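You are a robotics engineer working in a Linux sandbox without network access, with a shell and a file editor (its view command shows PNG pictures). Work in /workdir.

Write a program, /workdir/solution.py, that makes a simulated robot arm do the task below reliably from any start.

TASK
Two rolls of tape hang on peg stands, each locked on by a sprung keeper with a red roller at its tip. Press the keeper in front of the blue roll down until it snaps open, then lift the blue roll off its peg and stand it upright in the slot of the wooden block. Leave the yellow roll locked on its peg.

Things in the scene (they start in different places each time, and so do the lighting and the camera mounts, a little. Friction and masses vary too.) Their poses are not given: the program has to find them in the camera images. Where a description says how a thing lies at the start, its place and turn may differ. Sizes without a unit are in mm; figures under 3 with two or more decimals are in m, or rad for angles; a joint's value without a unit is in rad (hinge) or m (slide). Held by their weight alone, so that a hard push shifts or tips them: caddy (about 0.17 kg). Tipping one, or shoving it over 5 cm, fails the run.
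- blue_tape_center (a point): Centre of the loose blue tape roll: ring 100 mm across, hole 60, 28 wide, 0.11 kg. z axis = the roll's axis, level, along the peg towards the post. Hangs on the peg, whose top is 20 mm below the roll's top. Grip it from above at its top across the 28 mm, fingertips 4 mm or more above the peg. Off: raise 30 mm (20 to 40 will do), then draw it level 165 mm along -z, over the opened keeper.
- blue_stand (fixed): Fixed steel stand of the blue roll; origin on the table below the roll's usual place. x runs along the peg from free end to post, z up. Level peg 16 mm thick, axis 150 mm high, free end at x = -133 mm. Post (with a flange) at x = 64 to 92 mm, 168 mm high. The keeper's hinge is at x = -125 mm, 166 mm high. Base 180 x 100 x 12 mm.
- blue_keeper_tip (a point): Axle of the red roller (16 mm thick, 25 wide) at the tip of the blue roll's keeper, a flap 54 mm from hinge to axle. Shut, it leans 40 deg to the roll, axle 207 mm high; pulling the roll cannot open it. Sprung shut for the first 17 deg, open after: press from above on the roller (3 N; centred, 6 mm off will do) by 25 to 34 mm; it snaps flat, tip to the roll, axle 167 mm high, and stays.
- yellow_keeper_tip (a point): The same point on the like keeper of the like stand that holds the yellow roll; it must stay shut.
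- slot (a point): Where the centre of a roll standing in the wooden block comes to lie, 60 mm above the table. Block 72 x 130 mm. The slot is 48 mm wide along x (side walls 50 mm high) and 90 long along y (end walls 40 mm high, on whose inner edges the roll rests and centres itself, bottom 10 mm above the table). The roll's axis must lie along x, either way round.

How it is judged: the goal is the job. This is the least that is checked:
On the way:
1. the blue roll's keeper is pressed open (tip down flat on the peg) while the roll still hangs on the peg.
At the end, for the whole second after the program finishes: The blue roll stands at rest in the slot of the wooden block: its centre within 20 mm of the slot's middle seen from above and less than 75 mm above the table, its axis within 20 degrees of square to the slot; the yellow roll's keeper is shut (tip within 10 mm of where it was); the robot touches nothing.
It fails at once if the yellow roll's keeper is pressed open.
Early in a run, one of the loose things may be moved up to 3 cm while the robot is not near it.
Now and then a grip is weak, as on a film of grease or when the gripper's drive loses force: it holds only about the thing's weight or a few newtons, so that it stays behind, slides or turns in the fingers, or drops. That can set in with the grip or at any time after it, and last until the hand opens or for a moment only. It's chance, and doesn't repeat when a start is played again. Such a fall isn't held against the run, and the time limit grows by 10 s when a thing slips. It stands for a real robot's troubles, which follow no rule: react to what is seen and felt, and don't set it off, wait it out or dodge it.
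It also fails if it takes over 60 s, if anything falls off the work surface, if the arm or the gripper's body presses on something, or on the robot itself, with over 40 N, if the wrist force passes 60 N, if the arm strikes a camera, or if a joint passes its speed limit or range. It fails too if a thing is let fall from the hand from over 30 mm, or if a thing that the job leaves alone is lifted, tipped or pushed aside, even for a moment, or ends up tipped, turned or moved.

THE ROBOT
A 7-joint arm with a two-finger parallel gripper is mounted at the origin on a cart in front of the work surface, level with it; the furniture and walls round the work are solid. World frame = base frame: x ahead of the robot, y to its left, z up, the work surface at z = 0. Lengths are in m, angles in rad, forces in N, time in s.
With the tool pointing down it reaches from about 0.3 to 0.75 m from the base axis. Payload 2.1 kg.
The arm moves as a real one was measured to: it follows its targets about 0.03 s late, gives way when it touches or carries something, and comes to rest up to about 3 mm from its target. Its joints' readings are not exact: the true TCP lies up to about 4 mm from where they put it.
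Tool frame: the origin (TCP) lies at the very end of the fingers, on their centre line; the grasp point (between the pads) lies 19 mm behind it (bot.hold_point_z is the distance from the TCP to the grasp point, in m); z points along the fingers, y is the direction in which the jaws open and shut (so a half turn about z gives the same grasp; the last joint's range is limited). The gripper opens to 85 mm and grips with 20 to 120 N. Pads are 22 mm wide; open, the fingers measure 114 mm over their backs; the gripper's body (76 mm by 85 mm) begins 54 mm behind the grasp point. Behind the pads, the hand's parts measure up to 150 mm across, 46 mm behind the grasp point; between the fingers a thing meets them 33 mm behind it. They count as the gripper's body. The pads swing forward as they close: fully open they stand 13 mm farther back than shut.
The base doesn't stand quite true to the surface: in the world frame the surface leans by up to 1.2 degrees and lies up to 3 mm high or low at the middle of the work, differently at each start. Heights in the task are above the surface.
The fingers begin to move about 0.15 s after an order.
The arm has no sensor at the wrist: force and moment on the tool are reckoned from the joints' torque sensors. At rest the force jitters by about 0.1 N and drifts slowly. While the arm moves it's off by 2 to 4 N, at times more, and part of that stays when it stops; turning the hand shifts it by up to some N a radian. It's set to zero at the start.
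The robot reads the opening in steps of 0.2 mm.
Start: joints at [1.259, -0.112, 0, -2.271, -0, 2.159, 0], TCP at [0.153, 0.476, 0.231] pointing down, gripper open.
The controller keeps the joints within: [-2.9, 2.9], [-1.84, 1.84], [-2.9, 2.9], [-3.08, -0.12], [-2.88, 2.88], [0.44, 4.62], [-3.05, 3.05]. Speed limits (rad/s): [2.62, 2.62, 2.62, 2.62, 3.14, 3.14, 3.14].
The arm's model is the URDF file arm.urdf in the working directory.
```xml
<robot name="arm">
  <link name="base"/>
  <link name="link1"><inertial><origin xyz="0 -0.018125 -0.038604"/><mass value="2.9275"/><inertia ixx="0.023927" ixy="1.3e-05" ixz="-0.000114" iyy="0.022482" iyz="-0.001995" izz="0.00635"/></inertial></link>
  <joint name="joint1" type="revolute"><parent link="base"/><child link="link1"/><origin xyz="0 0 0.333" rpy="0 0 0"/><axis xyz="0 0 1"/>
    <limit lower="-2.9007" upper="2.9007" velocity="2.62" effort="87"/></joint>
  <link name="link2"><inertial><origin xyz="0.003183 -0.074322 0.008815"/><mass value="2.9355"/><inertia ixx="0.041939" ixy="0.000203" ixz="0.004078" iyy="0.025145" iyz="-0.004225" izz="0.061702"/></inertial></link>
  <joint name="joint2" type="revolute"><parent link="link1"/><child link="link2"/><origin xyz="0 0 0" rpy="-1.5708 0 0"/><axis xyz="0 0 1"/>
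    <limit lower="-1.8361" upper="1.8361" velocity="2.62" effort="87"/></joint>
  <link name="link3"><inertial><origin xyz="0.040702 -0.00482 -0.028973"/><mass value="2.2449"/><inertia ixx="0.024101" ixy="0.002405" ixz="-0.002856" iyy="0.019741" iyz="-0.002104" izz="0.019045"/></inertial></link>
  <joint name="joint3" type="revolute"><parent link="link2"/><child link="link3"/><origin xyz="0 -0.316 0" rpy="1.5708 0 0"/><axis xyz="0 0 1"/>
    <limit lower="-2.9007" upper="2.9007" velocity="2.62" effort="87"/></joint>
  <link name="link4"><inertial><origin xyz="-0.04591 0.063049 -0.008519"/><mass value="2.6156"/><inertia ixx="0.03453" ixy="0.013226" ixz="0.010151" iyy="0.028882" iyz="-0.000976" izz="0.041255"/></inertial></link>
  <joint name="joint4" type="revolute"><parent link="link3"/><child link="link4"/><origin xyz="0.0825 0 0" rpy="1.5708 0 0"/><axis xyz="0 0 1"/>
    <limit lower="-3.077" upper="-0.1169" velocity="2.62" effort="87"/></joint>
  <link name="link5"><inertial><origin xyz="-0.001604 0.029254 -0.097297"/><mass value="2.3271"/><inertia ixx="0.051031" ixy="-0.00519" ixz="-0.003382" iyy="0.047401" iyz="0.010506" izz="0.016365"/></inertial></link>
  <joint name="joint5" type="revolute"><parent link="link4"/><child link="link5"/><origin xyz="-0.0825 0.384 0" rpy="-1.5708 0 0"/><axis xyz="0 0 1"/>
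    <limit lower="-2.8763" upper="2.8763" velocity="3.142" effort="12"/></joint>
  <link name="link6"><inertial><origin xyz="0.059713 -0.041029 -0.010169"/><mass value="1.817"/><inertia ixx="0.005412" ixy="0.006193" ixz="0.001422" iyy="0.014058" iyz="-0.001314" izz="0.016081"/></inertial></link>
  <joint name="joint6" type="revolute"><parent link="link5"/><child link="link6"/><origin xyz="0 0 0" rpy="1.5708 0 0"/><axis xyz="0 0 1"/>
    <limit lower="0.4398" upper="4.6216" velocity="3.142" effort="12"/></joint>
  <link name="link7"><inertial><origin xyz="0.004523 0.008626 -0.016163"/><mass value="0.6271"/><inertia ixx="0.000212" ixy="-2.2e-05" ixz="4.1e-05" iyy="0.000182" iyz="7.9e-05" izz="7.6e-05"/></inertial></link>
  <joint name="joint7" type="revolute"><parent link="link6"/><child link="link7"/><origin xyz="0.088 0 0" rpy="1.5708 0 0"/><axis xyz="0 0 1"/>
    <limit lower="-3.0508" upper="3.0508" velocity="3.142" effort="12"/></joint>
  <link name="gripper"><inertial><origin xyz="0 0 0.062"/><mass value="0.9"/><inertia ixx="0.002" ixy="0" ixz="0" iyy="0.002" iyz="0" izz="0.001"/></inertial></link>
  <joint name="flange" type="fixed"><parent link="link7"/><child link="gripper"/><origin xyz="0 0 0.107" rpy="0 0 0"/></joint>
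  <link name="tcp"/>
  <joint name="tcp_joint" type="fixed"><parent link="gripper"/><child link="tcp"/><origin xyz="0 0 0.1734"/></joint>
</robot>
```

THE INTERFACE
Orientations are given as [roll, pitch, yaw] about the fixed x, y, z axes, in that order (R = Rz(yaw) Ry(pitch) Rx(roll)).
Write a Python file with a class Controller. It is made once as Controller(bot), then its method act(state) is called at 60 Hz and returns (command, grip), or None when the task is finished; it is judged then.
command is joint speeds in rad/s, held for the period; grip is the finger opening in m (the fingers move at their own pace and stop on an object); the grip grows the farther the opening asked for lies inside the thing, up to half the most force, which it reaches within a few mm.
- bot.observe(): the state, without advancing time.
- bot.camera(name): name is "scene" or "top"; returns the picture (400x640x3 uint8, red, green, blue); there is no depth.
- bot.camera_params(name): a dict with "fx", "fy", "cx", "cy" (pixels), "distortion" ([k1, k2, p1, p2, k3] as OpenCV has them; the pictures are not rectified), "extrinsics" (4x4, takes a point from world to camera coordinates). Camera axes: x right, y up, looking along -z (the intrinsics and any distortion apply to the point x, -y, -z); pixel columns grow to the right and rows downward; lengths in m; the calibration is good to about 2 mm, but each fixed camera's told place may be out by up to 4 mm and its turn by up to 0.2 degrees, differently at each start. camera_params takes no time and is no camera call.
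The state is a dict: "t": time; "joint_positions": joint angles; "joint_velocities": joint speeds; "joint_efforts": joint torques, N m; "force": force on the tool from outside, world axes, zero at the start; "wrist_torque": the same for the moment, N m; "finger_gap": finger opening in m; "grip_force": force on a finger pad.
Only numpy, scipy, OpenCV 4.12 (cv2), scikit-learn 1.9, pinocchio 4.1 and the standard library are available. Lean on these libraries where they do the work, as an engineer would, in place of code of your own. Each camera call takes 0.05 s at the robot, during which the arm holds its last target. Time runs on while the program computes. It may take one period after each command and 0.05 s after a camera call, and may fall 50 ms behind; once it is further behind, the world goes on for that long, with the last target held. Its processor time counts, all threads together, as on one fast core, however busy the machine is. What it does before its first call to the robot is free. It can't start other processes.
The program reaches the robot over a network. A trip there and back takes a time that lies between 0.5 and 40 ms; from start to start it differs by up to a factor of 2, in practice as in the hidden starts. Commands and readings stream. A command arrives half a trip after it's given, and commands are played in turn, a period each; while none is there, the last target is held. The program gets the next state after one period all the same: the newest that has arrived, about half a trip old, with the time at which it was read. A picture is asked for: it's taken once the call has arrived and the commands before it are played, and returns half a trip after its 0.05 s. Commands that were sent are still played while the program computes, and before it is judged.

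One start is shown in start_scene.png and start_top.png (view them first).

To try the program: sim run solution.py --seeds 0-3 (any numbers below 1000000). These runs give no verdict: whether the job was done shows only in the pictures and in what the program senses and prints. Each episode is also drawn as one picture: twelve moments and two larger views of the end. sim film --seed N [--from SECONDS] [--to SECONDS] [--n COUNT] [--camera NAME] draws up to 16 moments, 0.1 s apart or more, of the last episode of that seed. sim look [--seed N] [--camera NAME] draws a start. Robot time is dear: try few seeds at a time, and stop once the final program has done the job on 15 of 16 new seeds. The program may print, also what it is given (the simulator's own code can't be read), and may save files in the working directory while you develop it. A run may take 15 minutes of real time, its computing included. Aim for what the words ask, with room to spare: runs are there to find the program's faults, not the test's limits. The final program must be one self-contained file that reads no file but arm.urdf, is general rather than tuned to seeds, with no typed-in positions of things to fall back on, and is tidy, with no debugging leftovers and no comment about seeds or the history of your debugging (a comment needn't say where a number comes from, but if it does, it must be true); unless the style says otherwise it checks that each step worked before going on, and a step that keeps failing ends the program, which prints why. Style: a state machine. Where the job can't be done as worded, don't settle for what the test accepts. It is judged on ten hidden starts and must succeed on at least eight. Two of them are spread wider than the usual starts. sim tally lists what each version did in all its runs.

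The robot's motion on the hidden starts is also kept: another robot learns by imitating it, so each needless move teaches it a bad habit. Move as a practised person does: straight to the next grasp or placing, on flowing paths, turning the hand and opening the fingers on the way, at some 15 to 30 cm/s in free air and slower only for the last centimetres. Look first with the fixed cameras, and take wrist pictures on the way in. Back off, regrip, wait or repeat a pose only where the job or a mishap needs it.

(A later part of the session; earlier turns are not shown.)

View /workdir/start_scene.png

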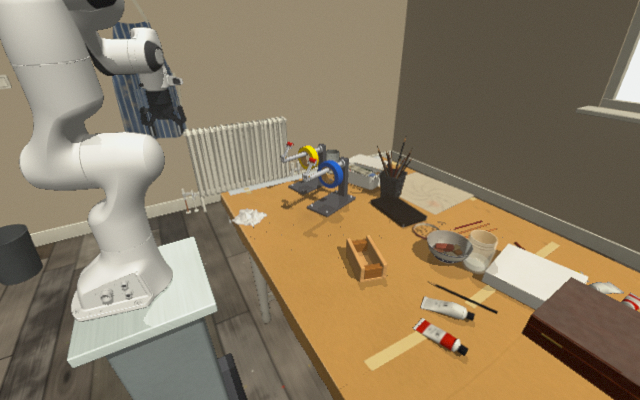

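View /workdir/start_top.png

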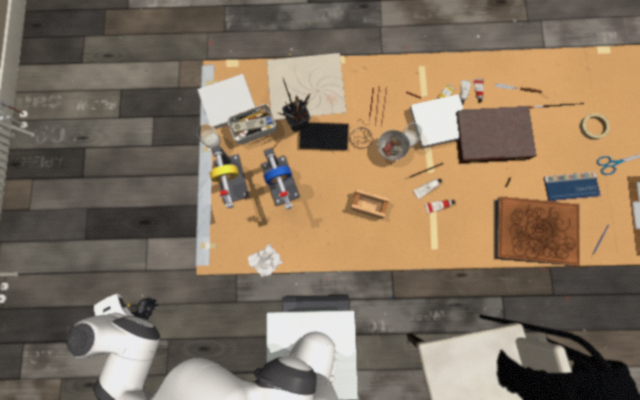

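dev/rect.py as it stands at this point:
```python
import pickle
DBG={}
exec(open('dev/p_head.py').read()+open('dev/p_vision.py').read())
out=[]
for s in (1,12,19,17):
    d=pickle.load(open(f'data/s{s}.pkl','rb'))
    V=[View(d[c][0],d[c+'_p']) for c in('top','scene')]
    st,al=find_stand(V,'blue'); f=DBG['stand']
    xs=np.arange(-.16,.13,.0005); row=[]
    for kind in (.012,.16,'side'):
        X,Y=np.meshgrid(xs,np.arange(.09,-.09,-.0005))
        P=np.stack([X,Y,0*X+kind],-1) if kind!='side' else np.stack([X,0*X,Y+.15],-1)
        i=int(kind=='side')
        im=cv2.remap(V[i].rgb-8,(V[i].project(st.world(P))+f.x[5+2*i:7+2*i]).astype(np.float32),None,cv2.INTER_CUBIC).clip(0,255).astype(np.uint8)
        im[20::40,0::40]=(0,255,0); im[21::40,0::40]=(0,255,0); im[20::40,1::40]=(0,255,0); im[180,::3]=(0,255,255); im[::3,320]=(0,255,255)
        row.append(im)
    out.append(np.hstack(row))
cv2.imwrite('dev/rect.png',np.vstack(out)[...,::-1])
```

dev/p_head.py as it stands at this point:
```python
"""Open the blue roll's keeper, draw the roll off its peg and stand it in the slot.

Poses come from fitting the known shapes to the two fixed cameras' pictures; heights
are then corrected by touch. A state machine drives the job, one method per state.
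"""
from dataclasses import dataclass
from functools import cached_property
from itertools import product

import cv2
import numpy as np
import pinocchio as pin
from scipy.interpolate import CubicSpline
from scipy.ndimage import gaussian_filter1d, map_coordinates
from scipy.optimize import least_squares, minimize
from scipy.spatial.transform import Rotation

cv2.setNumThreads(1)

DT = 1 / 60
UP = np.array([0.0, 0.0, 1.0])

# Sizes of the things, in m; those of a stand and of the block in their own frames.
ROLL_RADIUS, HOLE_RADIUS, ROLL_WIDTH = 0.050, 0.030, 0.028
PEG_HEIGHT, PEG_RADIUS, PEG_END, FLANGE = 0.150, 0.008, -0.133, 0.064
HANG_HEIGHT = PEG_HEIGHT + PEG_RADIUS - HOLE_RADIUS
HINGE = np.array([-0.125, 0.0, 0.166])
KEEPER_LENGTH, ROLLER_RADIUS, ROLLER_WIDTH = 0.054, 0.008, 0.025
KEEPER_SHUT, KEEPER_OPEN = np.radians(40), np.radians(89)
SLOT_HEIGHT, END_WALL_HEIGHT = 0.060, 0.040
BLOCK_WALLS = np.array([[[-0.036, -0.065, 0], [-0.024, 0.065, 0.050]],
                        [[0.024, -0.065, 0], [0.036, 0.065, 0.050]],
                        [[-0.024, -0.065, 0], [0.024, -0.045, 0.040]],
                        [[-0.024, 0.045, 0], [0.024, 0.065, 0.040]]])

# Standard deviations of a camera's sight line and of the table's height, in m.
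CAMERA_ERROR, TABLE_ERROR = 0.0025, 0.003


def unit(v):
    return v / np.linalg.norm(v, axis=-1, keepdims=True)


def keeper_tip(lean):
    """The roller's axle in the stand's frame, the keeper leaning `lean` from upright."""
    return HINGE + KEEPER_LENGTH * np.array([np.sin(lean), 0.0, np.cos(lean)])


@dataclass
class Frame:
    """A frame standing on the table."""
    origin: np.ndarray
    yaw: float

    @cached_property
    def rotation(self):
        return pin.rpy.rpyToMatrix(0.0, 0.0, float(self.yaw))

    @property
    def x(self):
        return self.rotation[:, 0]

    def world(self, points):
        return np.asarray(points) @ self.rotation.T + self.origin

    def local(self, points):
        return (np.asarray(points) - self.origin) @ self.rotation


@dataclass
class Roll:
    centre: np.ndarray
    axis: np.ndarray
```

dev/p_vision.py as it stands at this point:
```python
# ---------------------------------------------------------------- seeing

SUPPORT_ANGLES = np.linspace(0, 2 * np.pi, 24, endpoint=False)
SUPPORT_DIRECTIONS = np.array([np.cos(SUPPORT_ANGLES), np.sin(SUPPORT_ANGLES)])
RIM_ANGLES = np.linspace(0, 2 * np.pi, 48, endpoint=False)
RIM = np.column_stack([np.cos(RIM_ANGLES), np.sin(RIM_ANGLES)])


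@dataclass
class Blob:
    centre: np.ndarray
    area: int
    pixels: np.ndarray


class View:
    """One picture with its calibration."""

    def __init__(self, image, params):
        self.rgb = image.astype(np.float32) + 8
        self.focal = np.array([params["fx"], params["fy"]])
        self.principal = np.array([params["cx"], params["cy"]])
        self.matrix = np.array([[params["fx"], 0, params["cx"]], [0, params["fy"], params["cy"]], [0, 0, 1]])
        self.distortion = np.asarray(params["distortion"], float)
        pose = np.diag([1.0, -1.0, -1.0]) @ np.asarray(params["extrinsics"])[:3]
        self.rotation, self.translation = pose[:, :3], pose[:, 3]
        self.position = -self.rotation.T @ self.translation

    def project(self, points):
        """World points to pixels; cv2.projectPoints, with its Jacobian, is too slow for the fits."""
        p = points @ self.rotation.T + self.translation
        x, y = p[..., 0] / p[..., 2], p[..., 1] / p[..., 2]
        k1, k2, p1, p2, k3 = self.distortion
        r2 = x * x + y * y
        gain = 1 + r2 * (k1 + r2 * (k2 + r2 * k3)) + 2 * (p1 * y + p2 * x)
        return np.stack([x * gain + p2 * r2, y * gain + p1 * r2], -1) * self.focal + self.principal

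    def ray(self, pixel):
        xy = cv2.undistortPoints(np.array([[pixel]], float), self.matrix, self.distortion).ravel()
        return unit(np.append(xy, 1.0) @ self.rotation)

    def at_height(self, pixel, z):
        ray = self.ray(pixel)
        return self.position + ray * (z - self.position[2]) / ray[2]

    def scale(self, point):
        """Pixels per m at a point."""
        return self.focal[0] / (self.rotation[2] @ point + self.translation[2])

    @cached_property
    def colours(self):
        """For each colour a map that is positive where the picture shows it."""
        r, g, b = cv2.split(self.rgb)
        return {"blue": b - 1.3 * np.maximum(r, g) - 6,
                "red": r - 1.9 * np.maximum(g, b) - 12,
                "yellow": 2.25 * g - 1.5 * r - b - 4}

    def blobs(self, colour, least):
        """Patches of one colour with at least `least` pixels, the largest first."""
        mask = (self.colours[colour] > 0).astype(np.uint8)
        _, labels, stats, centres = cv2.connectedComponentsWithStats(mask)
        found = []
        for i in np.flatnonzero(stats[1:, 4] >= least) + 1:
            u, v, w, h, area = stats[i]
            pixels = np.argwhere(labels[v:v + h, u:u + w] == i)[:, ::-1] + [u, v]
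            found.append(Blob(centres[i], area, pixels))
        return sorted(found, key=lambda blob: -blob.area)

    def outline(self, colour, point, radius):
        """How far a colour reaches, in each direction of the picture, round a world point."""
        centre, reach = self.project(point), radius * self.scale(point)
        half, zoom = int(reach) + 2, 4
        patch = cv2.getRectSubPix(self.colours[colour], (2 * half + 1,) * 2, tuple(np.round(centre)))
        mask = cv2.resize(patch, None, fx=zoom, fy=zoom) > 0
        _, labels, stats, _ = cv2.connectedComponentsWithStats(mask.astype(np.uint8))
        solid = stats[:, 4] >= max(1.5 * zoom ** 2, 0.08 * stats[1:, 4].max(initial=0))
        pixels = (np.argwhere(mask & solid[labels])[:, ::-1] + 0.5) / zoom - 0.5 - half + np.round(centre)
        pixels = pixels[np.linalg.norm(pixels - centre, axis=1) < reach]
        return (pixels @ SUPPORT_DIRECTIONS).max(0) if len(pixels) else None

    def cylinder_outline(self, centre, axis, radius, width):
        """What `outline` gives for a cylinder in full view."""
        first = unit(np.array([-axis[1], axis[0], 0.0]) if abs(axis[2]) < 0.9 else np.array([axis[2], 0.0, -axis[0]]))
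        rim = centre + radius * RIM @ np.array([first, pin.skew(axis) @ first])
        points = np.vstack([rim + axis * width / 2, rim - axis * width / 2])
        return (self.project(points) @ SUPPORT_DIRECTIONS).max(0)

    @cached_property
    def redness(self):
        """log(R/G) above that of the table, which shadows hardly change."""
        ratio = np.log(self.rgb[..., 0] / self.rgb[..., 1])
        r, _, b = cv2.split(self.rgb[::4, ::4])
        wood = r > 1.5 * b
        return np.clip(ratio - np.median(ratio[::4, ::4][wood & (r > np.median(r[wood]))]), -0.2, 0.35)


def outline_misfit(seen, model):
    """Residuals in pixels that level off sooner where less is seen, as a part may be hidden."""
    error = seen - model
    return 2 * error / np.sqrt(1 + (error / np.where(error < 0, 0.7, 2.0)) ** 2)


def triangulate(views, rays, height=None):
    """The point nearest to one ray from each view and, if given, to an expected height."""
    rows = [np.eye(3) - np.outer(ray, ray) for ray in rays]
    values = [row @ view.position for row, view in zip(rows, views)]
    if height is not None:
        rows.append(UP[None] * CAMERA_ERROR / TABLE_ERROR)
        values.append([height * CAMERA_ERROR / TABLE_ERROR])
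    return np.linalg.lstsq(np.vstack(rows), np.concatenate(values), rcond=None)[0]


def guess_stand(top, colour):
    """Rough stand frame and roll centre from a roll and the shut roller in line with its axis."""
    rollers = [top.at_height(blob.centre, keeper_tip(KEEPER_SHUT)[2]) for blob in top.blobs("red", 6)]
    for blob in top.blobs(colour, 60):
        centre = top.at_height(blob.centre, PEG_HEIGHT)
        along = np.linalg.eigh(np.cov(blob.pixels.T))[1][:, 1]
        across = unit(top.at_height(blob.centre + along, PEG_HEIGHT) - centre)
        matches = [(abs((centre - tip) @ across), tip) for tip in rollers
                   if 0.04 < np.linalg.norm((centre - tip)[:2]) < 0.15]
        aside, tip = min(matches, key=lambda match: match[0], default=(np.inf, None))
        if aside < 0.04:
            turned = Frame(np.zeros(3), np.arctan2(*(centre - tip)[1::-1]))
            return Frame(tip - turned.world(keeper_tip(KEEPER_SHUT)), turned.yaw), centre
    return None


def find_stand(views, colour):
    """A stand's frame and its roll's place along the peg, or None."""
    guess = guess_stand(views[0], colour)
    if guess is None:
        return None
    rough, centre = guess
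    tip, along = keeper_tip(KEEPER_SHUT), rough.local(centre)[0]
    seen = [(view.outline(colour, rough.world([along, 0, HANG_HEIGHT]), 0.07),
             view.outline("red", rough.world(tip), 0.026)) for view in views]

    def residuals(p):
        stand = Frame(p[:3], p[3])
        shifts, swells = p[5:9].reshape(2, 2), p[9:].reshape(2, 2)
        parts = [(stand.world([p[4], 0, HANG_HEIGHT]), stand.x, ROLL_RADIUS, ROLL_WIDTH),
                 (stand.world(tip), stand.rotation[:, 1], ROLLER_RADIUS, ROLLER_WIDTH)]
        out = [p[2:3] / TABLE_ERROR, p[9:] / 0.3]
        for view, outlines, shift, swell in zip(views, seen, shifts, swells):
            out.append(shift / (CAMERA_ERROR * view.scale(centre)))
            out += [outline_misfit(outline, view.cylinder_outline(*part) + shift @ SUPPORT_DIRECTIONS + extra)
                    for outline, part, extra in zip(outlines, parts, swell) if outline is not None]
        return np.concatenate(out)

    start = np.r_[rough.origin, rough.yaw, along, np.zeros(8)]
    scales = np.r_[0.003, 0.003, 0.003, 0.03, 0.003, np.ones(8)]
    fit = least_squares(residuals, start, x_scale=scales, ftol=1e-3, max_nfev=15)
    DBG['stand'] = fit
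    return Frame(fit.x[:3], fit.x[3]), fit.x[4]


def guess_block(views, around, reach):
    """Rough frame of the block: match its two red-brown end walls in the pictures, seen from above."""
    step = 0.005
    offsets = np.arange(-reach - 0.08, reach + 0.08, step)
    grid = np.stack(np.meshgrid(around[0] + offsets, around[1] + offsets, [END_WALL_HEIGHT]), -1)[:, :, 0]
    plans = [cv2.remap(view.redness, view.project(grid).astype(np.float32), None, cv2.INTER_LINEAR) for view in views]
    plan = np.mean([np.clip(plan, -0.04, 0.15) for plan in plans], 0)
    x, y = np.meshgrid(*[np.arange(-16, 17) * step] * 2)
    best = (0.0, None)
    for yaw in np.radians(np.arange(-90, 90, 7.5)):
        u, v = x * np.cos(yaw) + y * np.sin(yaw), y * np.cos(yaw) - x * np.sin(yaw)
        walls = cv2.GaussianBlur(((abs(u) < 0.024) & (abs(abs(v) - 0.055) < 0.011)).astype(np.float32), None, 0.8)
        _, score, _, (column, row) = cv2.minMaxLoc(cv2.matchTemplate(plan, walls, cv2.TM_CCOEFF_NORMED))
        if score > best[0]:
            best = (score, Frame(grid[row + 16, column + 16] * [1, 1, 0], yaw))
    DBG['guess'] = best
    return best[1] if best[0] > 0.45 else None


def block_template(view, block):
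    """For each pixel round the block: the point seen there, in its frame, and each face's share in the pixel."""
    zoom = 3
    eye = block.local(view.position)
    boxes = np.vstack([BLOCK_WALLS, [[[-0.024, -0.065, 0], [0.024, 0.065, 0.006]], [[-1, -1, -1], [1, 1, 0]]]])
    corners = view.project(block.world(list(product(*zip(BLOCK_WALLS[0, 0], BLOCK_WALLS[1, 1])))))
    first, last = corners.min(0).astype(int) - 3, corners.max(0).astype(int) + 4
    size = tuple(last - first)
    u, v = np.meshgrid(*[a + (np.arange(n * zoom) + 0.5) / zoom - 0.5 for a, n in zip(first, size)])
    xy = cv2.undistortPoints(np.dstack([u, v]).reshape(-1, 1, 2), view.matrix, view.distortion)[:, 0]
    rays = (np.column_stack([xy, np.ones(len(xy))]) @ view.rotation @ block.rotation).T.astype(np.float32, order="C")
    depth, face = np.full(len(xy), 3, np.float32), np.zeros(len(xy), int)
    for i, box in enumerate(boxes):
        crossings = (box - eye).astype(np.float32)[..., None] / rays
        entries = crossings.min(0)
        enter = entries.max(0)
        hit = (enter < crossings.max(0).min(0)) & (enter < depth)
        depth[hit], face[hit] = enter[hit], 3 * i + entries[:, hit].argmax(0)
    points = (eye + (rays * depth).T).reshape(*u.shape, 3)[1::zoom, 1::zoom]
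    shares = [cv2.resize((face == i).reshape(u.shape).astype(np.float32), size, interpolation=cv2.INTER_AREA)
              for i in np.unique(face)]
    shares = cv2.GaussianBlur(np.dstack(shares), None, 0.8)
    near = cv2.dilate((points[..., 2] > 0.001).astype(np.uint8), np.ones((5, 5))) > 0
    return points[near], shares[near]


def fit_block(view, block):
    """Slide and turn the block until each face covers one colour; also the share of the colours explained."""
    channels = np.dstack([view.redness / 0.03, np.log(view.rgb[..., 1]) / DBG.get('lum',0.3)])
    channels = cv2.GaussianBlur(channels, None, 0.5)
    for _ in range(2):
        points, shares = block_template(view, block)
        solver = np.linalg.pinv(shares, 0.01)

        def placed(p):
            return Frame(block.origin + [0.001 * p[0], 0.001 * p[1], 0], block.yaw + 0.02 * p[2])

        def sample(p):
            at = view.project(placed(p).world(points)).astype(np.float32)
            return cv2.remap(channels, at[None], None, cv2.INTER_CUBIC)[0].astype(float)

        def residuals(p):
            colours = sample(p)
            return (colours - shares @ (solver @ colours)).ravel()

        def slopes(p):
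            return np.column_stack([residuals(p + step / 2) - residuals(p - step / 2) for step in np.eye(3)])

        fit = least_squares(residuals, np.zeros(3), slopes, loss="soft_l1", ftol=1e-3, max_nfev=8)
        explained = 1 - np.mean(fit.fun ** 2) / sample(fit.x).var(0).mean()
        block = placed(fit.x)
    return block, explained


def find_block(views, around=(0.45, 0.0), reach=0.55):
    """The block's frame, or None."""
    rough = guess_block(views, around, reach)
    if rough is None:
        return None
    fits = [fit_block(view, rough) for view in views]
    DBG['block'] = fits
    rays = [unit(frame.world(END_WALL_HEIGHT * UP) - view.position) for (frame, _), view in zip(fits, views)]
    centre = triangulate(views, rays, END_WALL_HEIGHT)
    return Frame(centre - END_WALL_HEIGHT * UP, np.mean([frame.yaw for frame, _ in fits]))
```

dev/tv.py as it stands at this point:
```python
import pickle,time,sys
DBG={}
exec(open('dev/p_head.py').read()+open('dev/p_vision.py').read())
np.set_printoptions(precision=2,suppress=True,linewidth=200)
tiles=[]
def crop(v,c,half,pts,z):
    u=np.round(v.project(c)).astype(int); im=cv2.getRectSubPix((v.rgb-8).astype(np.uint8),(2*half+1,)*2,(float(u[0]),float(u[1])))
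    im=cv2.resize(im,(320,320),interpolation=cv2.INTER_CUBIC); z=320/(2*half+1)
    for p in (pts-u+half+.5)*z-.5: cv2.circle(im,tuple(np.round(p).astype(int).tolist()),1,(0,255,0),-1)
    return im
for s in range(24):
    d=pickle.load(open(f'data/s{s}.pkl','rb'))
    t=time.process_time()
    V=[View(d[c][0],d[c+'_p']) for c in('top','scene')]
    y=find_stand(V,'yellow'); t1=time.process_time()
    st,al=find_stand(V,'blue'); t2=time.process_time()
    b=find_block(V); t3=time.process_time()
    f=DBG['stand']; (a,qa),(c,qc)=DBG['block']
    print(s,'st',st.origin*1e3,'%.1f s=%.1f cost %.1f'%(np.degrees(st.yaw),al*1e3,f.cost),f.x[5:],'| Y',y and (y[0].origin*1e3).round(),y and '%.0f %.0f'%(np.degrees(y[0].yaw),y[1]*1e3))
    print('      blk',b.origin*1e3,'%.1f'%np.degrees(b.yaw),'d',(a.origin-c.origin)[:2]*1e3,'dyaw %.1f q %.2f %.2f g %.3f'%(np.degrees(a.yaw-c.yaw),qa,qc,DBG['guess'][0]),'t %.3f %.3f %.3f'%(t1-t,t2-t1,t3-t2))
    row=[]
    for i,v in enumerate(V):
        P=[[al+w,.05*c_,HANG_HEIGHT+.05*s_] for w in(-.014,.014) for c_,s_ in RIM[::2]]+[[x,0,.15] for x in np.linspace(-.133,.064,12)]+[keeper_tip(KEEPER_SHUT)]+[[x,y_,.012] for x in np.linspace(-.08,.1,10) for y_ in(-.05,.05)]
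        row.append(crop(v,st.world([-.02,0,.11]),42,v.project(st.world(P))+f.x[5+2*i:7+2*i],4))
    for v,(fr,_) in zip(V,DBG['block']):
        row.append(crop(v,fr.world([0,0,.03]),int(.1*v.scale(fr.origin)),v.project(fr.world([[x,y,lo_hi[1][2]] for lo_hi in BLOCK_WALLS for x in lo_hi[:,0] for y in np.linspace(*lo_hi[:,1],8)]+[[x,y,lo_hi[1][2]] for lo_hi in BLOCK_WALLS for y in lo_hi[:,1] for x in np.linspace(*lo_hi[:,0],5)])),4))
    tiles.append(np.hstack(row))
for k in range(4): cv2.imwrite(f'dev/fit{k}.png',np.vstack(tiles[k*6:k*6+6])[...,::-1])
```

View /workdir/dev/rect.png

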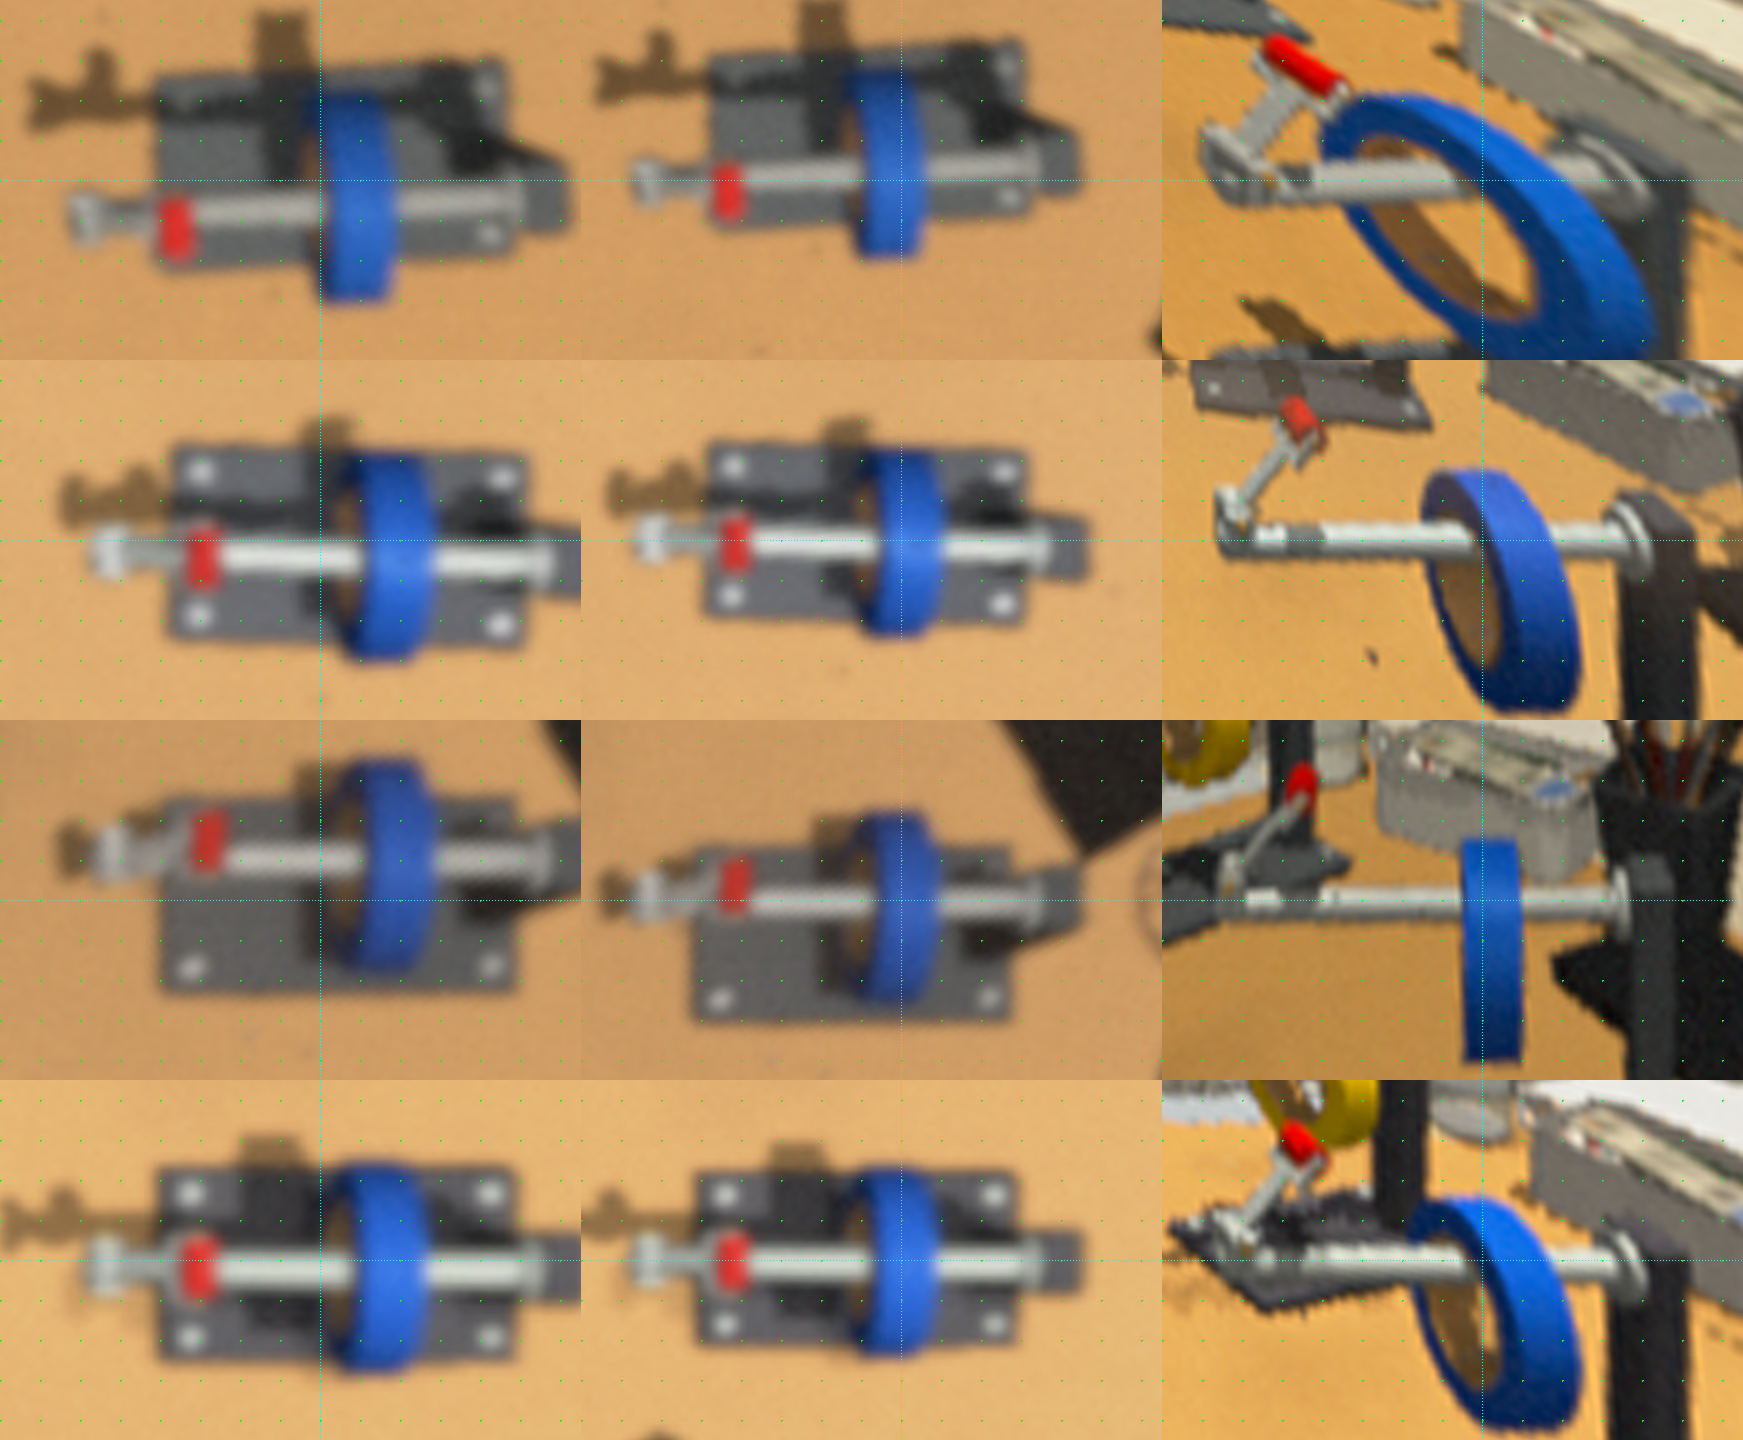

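```bash
cd /workdir; python3 - <<'E'
h=open('dev/p_head.py').read()
a=h.index('BLOCK_WALLS =');b=h.index('# Standard dev')
h=h[:a]+'''
# Shapes as boxes, each given by two opposite corners.
BLOCK_BOXES = np.array([[[-36, -65, 0], [-24, 65, 50]],         # side walls
                        [[24, -65, 0], [36, 65, 50]],
                        [[-24, -65, 0], [24, -45, 40]],         # end walls
                        [[-24, 45, 0], [24, 65, 40]],
                        [[-24, -65, 0], [24, 65, 6]]]) / 1000   # floor
STAND_BOXES = np.array([[[-80, -50, 0], [100, 50, 12]],         # base
                        [[70, -16, 12], [92, 16, 168]],         # post
                        [[64, -14, 138], [70, 14, 162]],        # flange
                        [[-117, -7.5, 149], [64, 7.5, 154]],    # peg
                        [[-133, -12, 144], [-117, 12, 171]]]) / 1000   # hinge
KEEPER_SPACE = np.array([[-120, -14, 160], [-80, 14, 215]]) / 1000
ROLL_SPACE = np.array([[-16, -50, 88], [16, 50, 172]]) / 1000
TABLE_BOX = np.array([[-1.0, -1.0, -1.0], [1.0, 1.0, 0.0]])

'''+h[b:]
open('dev/p_head.py','w').write(h)
s=open('dev/p_vision.py').read()
a=s.index('def block_template');b=s.index('def find_block')
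s=s[:a]+s[b:]
s=s.replace("fits = [fit_block(view, rough) for view in views]","fits = [fit_faces(view, rough, BLOCK_BOXES) for view in views]")
a=s.index('def guess_stand')
s=s[:a]+'''def face_template(view, frame, boxes, ignored):
    """For the pixels on and beside a shape: the point seen, in its frame, and each face's share in the pixel."""
    zoom = 3
    eye = frame.local(view.position)
    corners = view.project(frame.world([corner for box in boxes for corner in product(*box.T)]))
    first, last = corners.min(0).astype(int) - 3, corners.max(0).astype(int) + 4
    size = tuple(last - first)
    u, v = np.meshgrid(*[a + (np.arange(n * zoom) + 0.5) / zoom - 0.5 for a, n in zip(first, size)])
    xy = cv2.undistortPoints(np.dstack([u, v]).reshape(-1, 1, 2), view.matrix, view.distortion)[:, 0]
    rays = (np.column_stack([xy, np.ones(len(xy))]) @ view.rotation @ frame.rotation).T.astype(np.float32, order="C")
    depth, face = np.full(len(xy), 3, np.float32), np.zeros(len(xy), int)
    for i, box in enumerate([*ignored, *boxes, TABLE_BOX], -len(ignored)):
        crossings = (box - eye).astype(np.float32)[..., None] / rays
        entries = crossings.min(0)
        enter = entries.max(0)
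        hit = (enter < crossings.max(0).min(0)) & (enter < depth)
        depth[hit], face[hit] = enter[hit], 3 * i + entries[:, hit].argmax(0)
    points = (eye + (rays * depth).T).reshape(*u.shape, 3)[1::zoom, 1::zoom]
    shares = [cv2.resize((face == i).reshape(u.shape).astype(np.float32), size, interpolation=cv2.INTER_AREA)
              for i in np.unique(face[face >= 0])]
    shares = cv2.GaussianBlur(np.dstack(shares), None, 0.8)
    near = cv2.dilate((points[..., 2] > 0.001).astype(np.uint8), np.ones((5, 5))) > 0
    used = near & (shares.sum(-1) > 0.95)
    return points[used], shares[used]


def fit_faces(view, frame, boxes, ignored=()):
    """Slide and turn a shape until each face covers one colour; also give the share of the colours explained."""
    channels = np.dstack([view.redness / 0.03, np.log(view.rgb[..., 1]) / 0.3])
    channels = cv2.GaussianBlur(channels, None, 0.5)
    for _ in range(2):
        points, shares = face_template(view, frame, boxes, ignored)
        solver = np.linalg.pinv(shares, 0.01)

        def placed(p):
            return Frame(frame.origin + [0.001 * p[0], 0.001 * p[1], 0], frame.yaw + 0.02 * p[2])

        def sample(p):
            at = view.project(placed(p).world(points)).astype(np.float32)
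            return cv2.remap(channels, at[None], None, cv2.INTER_CUBIC)[0].astype(float)

        def residuals(p):
            colours = sample(p)
            return (colours - shares @ (solver @ colours)).ravel()

        def slopes(p):
            return np.column_stack([residuals(p + step / 2) - residuals(p - step / 2) for step in np.eye(3)])

        fit = least_squares(residuals, np.zeros(3), slopes, loss="soft_l1", ftol=1e-3, max_nfev=8)
        explained = 1 - np.mean(fit.fun ** 2) / sample(fit.x).var(0).mean()
        frame = placed(fit.x)
    return frame, explained


'''+s[a:]
a=s.index('def find_stand');b=s.index('def guess_block')
s=s[:a]+'''def find_stand(views, colour):
    """A stand's frame and its roll's place along the peg, or None."""
    guess = guess_stand(views[0], colour)
    if guess is None:
        return None
    rough, centre = guess
    along = rough.local(centre)[0]
    plan, explained = fit_faces(views[0], rough, STAND_BOXES, [KEEPER_SPACE, ROLL_SPACE + [along, 0, 0]])
    tip = keeper_tip(KEEPER_SHUT)
    seen = [(view.outline(colour, plan.world([along, 0, HANG_HEIGHT]), 0.07),
             view.outline("red", plan.world(tip), 0.026)) for view in views]

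    def residuals(p):
        stand = Frame(p[:3], plan.yaw)
        shifts, swells = p[5:9].reshape(2, 2), p[9:].reshape(2, 2)
        parts = [(stand.world([p[3], p[4], HANG_HEIGHT]), stand.x, ROLL_RADIUS, ROLL_WIDTH),
                 (stand.world(tip), stand.rotation[:, 1], ROLLER_RADIUS, ROLLER_WIDTH)]
        middle = [0.0, 0.0, 0.1]
        out = [p[2:3] / TABLE_ERROR, p[4:5] / 0.0005, p[9:] / 0.3,
               10 * (views[0].project(stand.world(middle)) + shifts[0] - views[0].project(plan.world(middle)))]
        for view, outlines, shift, swell in zip(views, seen, shifts, swells):
            out.append(shift / (CAMERA_ERROR * view.scale(centre)))
            out += [outline_misfit(outline, view.cylinder_outline(*part) + shift @ SUPPORT_DIRECTIONS + extra)
                    for outline, part, extra in zip(outlines, parts, swell) if outline is not None]
        return np.concatenate(out)

    start = np.r_[plan.origin, along, np.zeros(9)]
    fit = least_squares(residuals, start, x_scale=np.r_[np.full(5, 0.003), np.ones(8)], ftol=1e-3, max_nfev=15)
    DBG['stand'] = fit; DBG['plan']=(plan,explained,rough)
    return Frame(fit.x[:3], plan.yaw), fit.x[3]


'''+s[b:]
open('dev/p_vision.py','w').write(s)
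t=open('dev/tv.py').read()
t=t.replace('BLOCK_WALLS','BLOCK_BOXES[:4]').replace("f.x[5:],","f.x[5:9],'ex %.2f'%DBG['plan'][1],'tip',DBG['plan'][0].local(DBG['plan'][2].world(keeper_tip(KEEPER_SHUT)))*1e3,'%.1f'%(f.x[4]*1e3),")
open('dev/tv.py','w').write(t)
E
OMP_NUM_THREADS=1 python3 dev/tv.py | grep -v blk; python3 dev/rect.py
```

View /workdir/dev/rect.png

```text
0 st [605.16 123.24   3.53] -9.0 s=4.6 cost 41.1 [ 0.71  0.42 -0.31 -1.17] ex 0.93 tip [-87.89   0.73 207.37] 0.1 | Y [606. -46.   3.] 4 -2
1 st [ 557.72 -105.85    0.26] 24.0 s=-1.2 cost 50.8 [-0.56  1.45  1.31  0.45] ex 0.94 tip [-86.53  -2.86 207.37] -0.2 | Y [586. 275.  -1.] 12 7
2 st [562.35 316.48   2.43] -1.4 s=2.6 cost 41.2 [ 0.63 -0.65 -0.88 -0.8 ] ex 0.80 tip [-90.74   0.08 207.37] -0.0 | Y [627.   3.   0.] 2 3
3 st [597.37  85.85  -1.09] 14.5 s=-0.9 cost 36.3 [ 0.44 -0.69 -0.42 -0.13] ex 0.92 tip [-92.58   0.97 207.37] 0.1 | Y [552. 247.  -1.] -9 5
4 st [647.57 264.26   1.9 ] 11.1 s=3.3 cost 50.9 [ 0.58  0.39 -0.3  -0.48] ex 0.90 tip [-86.37   1.52 207.37] 0.1 | Y [624. -17.   1.] -8 4
5 st [523.13  20.72  -0.31] -11.0 s=5.4 cost 37.2 [ 0.55  0.71 -0.22 -0.57] ex 0.90 tip [-88.41  -0.5  207.37] 0.0 | Y [599. 209.   2.] -23 4
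6 st [645.35 167.23   2.97] -11.2 s=-0.5 cost 51.7 [ 0.27  0.4   0.02 -0.9 ] ex 0.92 tip [-87.14   2.43 207.37] -0.2 | Y [641. -28.   2.] 7 3
7 st [524.74 -50.91   0.15] 4.2 s=1.7 cost 47.8 [ 0.47 -0.25 -0.49 -0.51] ex 0.91 tip [-91.94  -2.03 207.37] 0.3 | Y [619. 224.   3.] 22 5
8 st [496.02 180.56  -0.93] -1.3 s=1.9 cost 45.3 [ 0.19  0.41  0.14 -0.34] ex 0.86 tip [-89.8    0.57 207.37] -0.0 | Y [643. -14.   1.] -8 1
9 st [649.1  106.56   0.18] -3.1 s=0.4 cost 53.3 [ 0.79 -0.35 -1.12 -0.15] ex 0.91 tip [-86.06   3.01 207.37] 0.2 | Y [616. 246.   1.] 1 2
10 st [673.98 144.24   2.02] -30.5 s=4.4 cost 51.4 [ 0.22  0.66  0.26 -0.9 ] ex 0.97 tip [-86.56   1.38 207.37] 0.1 | Y [595. -70.   2.] 2 2
11 st [584.53 167.83  -2.72] -35.2 s=1.3 cost 37.1 [0.36 0.41 0.09 0.08] ex 0.94 tip [-90.32   1.01 207.37] -0.0 | Y [606. -16.  -2.] 2 1
12 st [ 539.93 -126.17   -1.6 ] -5.9 s=3.7 cost 46.5 [ 0.51  0.12 -0.03 -0.18] ex 0.92 tip [-93.5    0.17 207.37] 0.2 | Y [635. 294.  -1.] -17 1
13 st [592.9  -77.06   1.35] -17.0 s=2.9 cost 44.1 [ 0.46  0.19 -0.34 -0.33] ex 0.94 tip [-86.77   0.97 207.37] -0.0 | Y [647. 223.   1.] -25 -1
14 st [612.4  -47.57   0.19] -2.9 s=3.1 cost 36.4 [ 0.68  0.31 -0.08 -0.43] ex 0.87 tip [-89.71   1.06 207.37] -0.0 | Y [645. 249.   0.] -3 5
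15 st [653.24 190.64   0.81] -3.7 s=6.5 cost 49.4 [ 0.2   0.68  0.4  -0.63] ex 0.88 tip [-89.55  -2.7  207.37] 0.2 | Y [604. -64.  -1.] -16 4
16 st [604.89 289.61   3.45] -2.2 s=-1.9 cost 43.6 [ 0.18  0.35  0.16 -1.06] ex 0.92 tip [-89.75  -1.46 207.37] 0.0 | Y [583. -22.   1.] 3 4
17 st [555.42 -65.86   2.68] -0.6 s=3.6 cost 44.3 [ 0.88  0.86 -0.03 -1.02] ex 0.88 tip [-87.65   1.19 207.37] 0.2 | Y [591. 193.   2.] 16 9
18 st [621.58  74.99   0.51] -6.8 s=-0.6 cost 40.7 [-0.01  0.12  0.34 -0.54] ex 0.92 tip [-91.97   0.65 207.37] -0.0 | Y [630. 219.   1.] -10 5
19 st [ 618.82 -101.62   -2.21] -35.0 s=4.2 cost 38.5 [ 0.29 -0.12 -0.54  0.21] ex 0.95 tip [-88.96  -0.33 207.37] 0.2 | Y [639. 265.  -0.] 7 3
20 st [562.92  42.2    0.82] -8.4 s=1.4 cost 34.5 [ 0.71 -0.16 -0.43 -0.55] ex 0.95 tip [-91.42   3.2  207.37] -0.3 | Y [613. 237.   0.] 21 -1
21 st [624.84 164.95   2.21] -3.5 s=2.3 cost 51.0 [ 0.34  0.28 -0.1  -0.71] ex 0.92 tip [-86.8    2.6  207.37] 0.0 | Y [594.  -7.   4.] 2 -3
22 st [622.9   83.    -1.58] 13.0 s=4.3 cost 44.1 [ 0.53  0.22 -0.47  0.21] ex 0.90 tip [-86.7    0.18 207.37] 0.2 | Y [628. 233.  -2.] 18 3
23 st [637.3  125.04   2.17] -9.2 s=2.4 cost 39.4 [ 1.02 -0.44 -0.74 -0.77] ex 0.94 tip [-90.9    2.75 207.37] 0.1 | Y [618. -34.   3.] -2 2
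```

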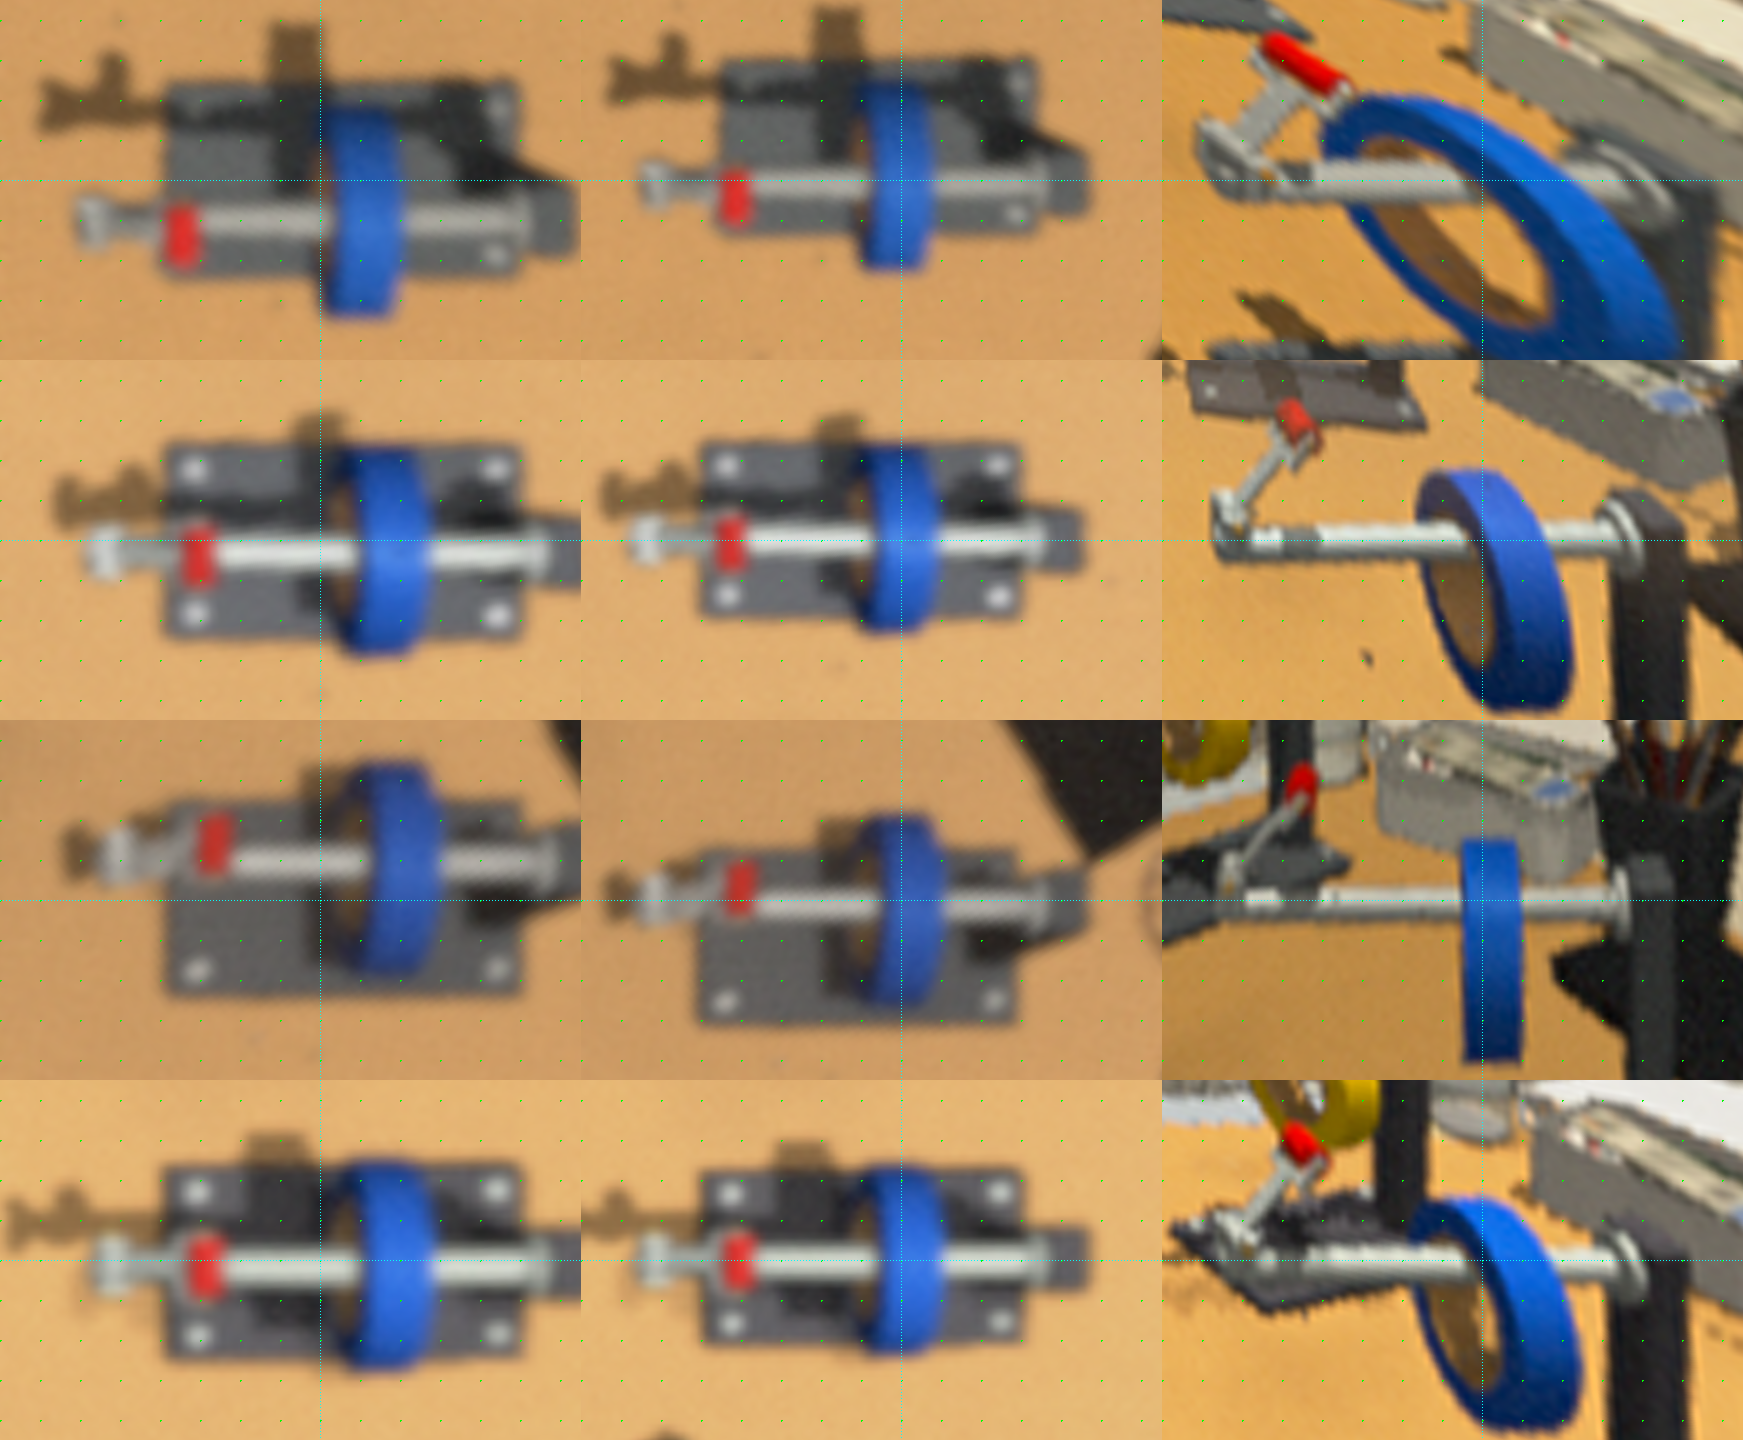

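```bash
cd /workdir; cat > dev/hand.py <<'E'
import pickle
DBG={}
exec(open('dev/p_head.py').read()+open('dev/p_vision.py').read())
m=pin.buildModelFromUrdf('arm.urdf');dd=m.createData()
d=pickle.load(open('data/s1.pkl','rb'))
pin.framesForwardKinematics(m,dd,d['state']['joint_positions']);T=dd.oMf[m.getFrameId('tcp')];print(T)
row=[]
for c in('top','scene'):
    v=View(d[c][0],d[c+'_p']);print(v.position)
    W=lambda p:np.array(p)@T.rotation.T+T.translation
    u=np.round(v.project(W([0,0,-.13])));h=55;z=8
    im=cv2.resize(cv2.getRectSubPix(d[c][0],(2*h+1,)*2,tuple(u)),None,fx=z,fy=z,interpolation=cv2.INTER_CUBIC)
    im=(255*(im/255)**.6).astype(np.uint8)
    P=lambda p:tuple(np.round((v.project(W(p))-u+h+.5)*z).astype(int).tolist())
    for zz in(0,-.073,-.12,-.173):
        cv2.line(im,P([0,0,zz]),P([.1,0,zz]),(255,0,0));cv2.line(im,P([0,0,zz]),P([0,.1,zz]),(0,255,0));cv2.circle(im,P([.05,0,zz]),3,(255,0,0))
    row.append(im)
cv2.imwrite('dev/hand.png',np.hstack(row)[...,::-1])
E
python3 dev/hand.py
```

View /workdir/dev/hand.png

```text
  R =
    0.306855     0.951756 -0.000322378
    0.951755    -0.306855  -0.00115484
 -0.00119805  4.75426e-05    -0.999999
  p = 0.153198 0.475076 0.230652

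[ 0.30895801 -0.04406029  1.43376436]
[ 0.17325144 -0.70603637  0.53692115]
```

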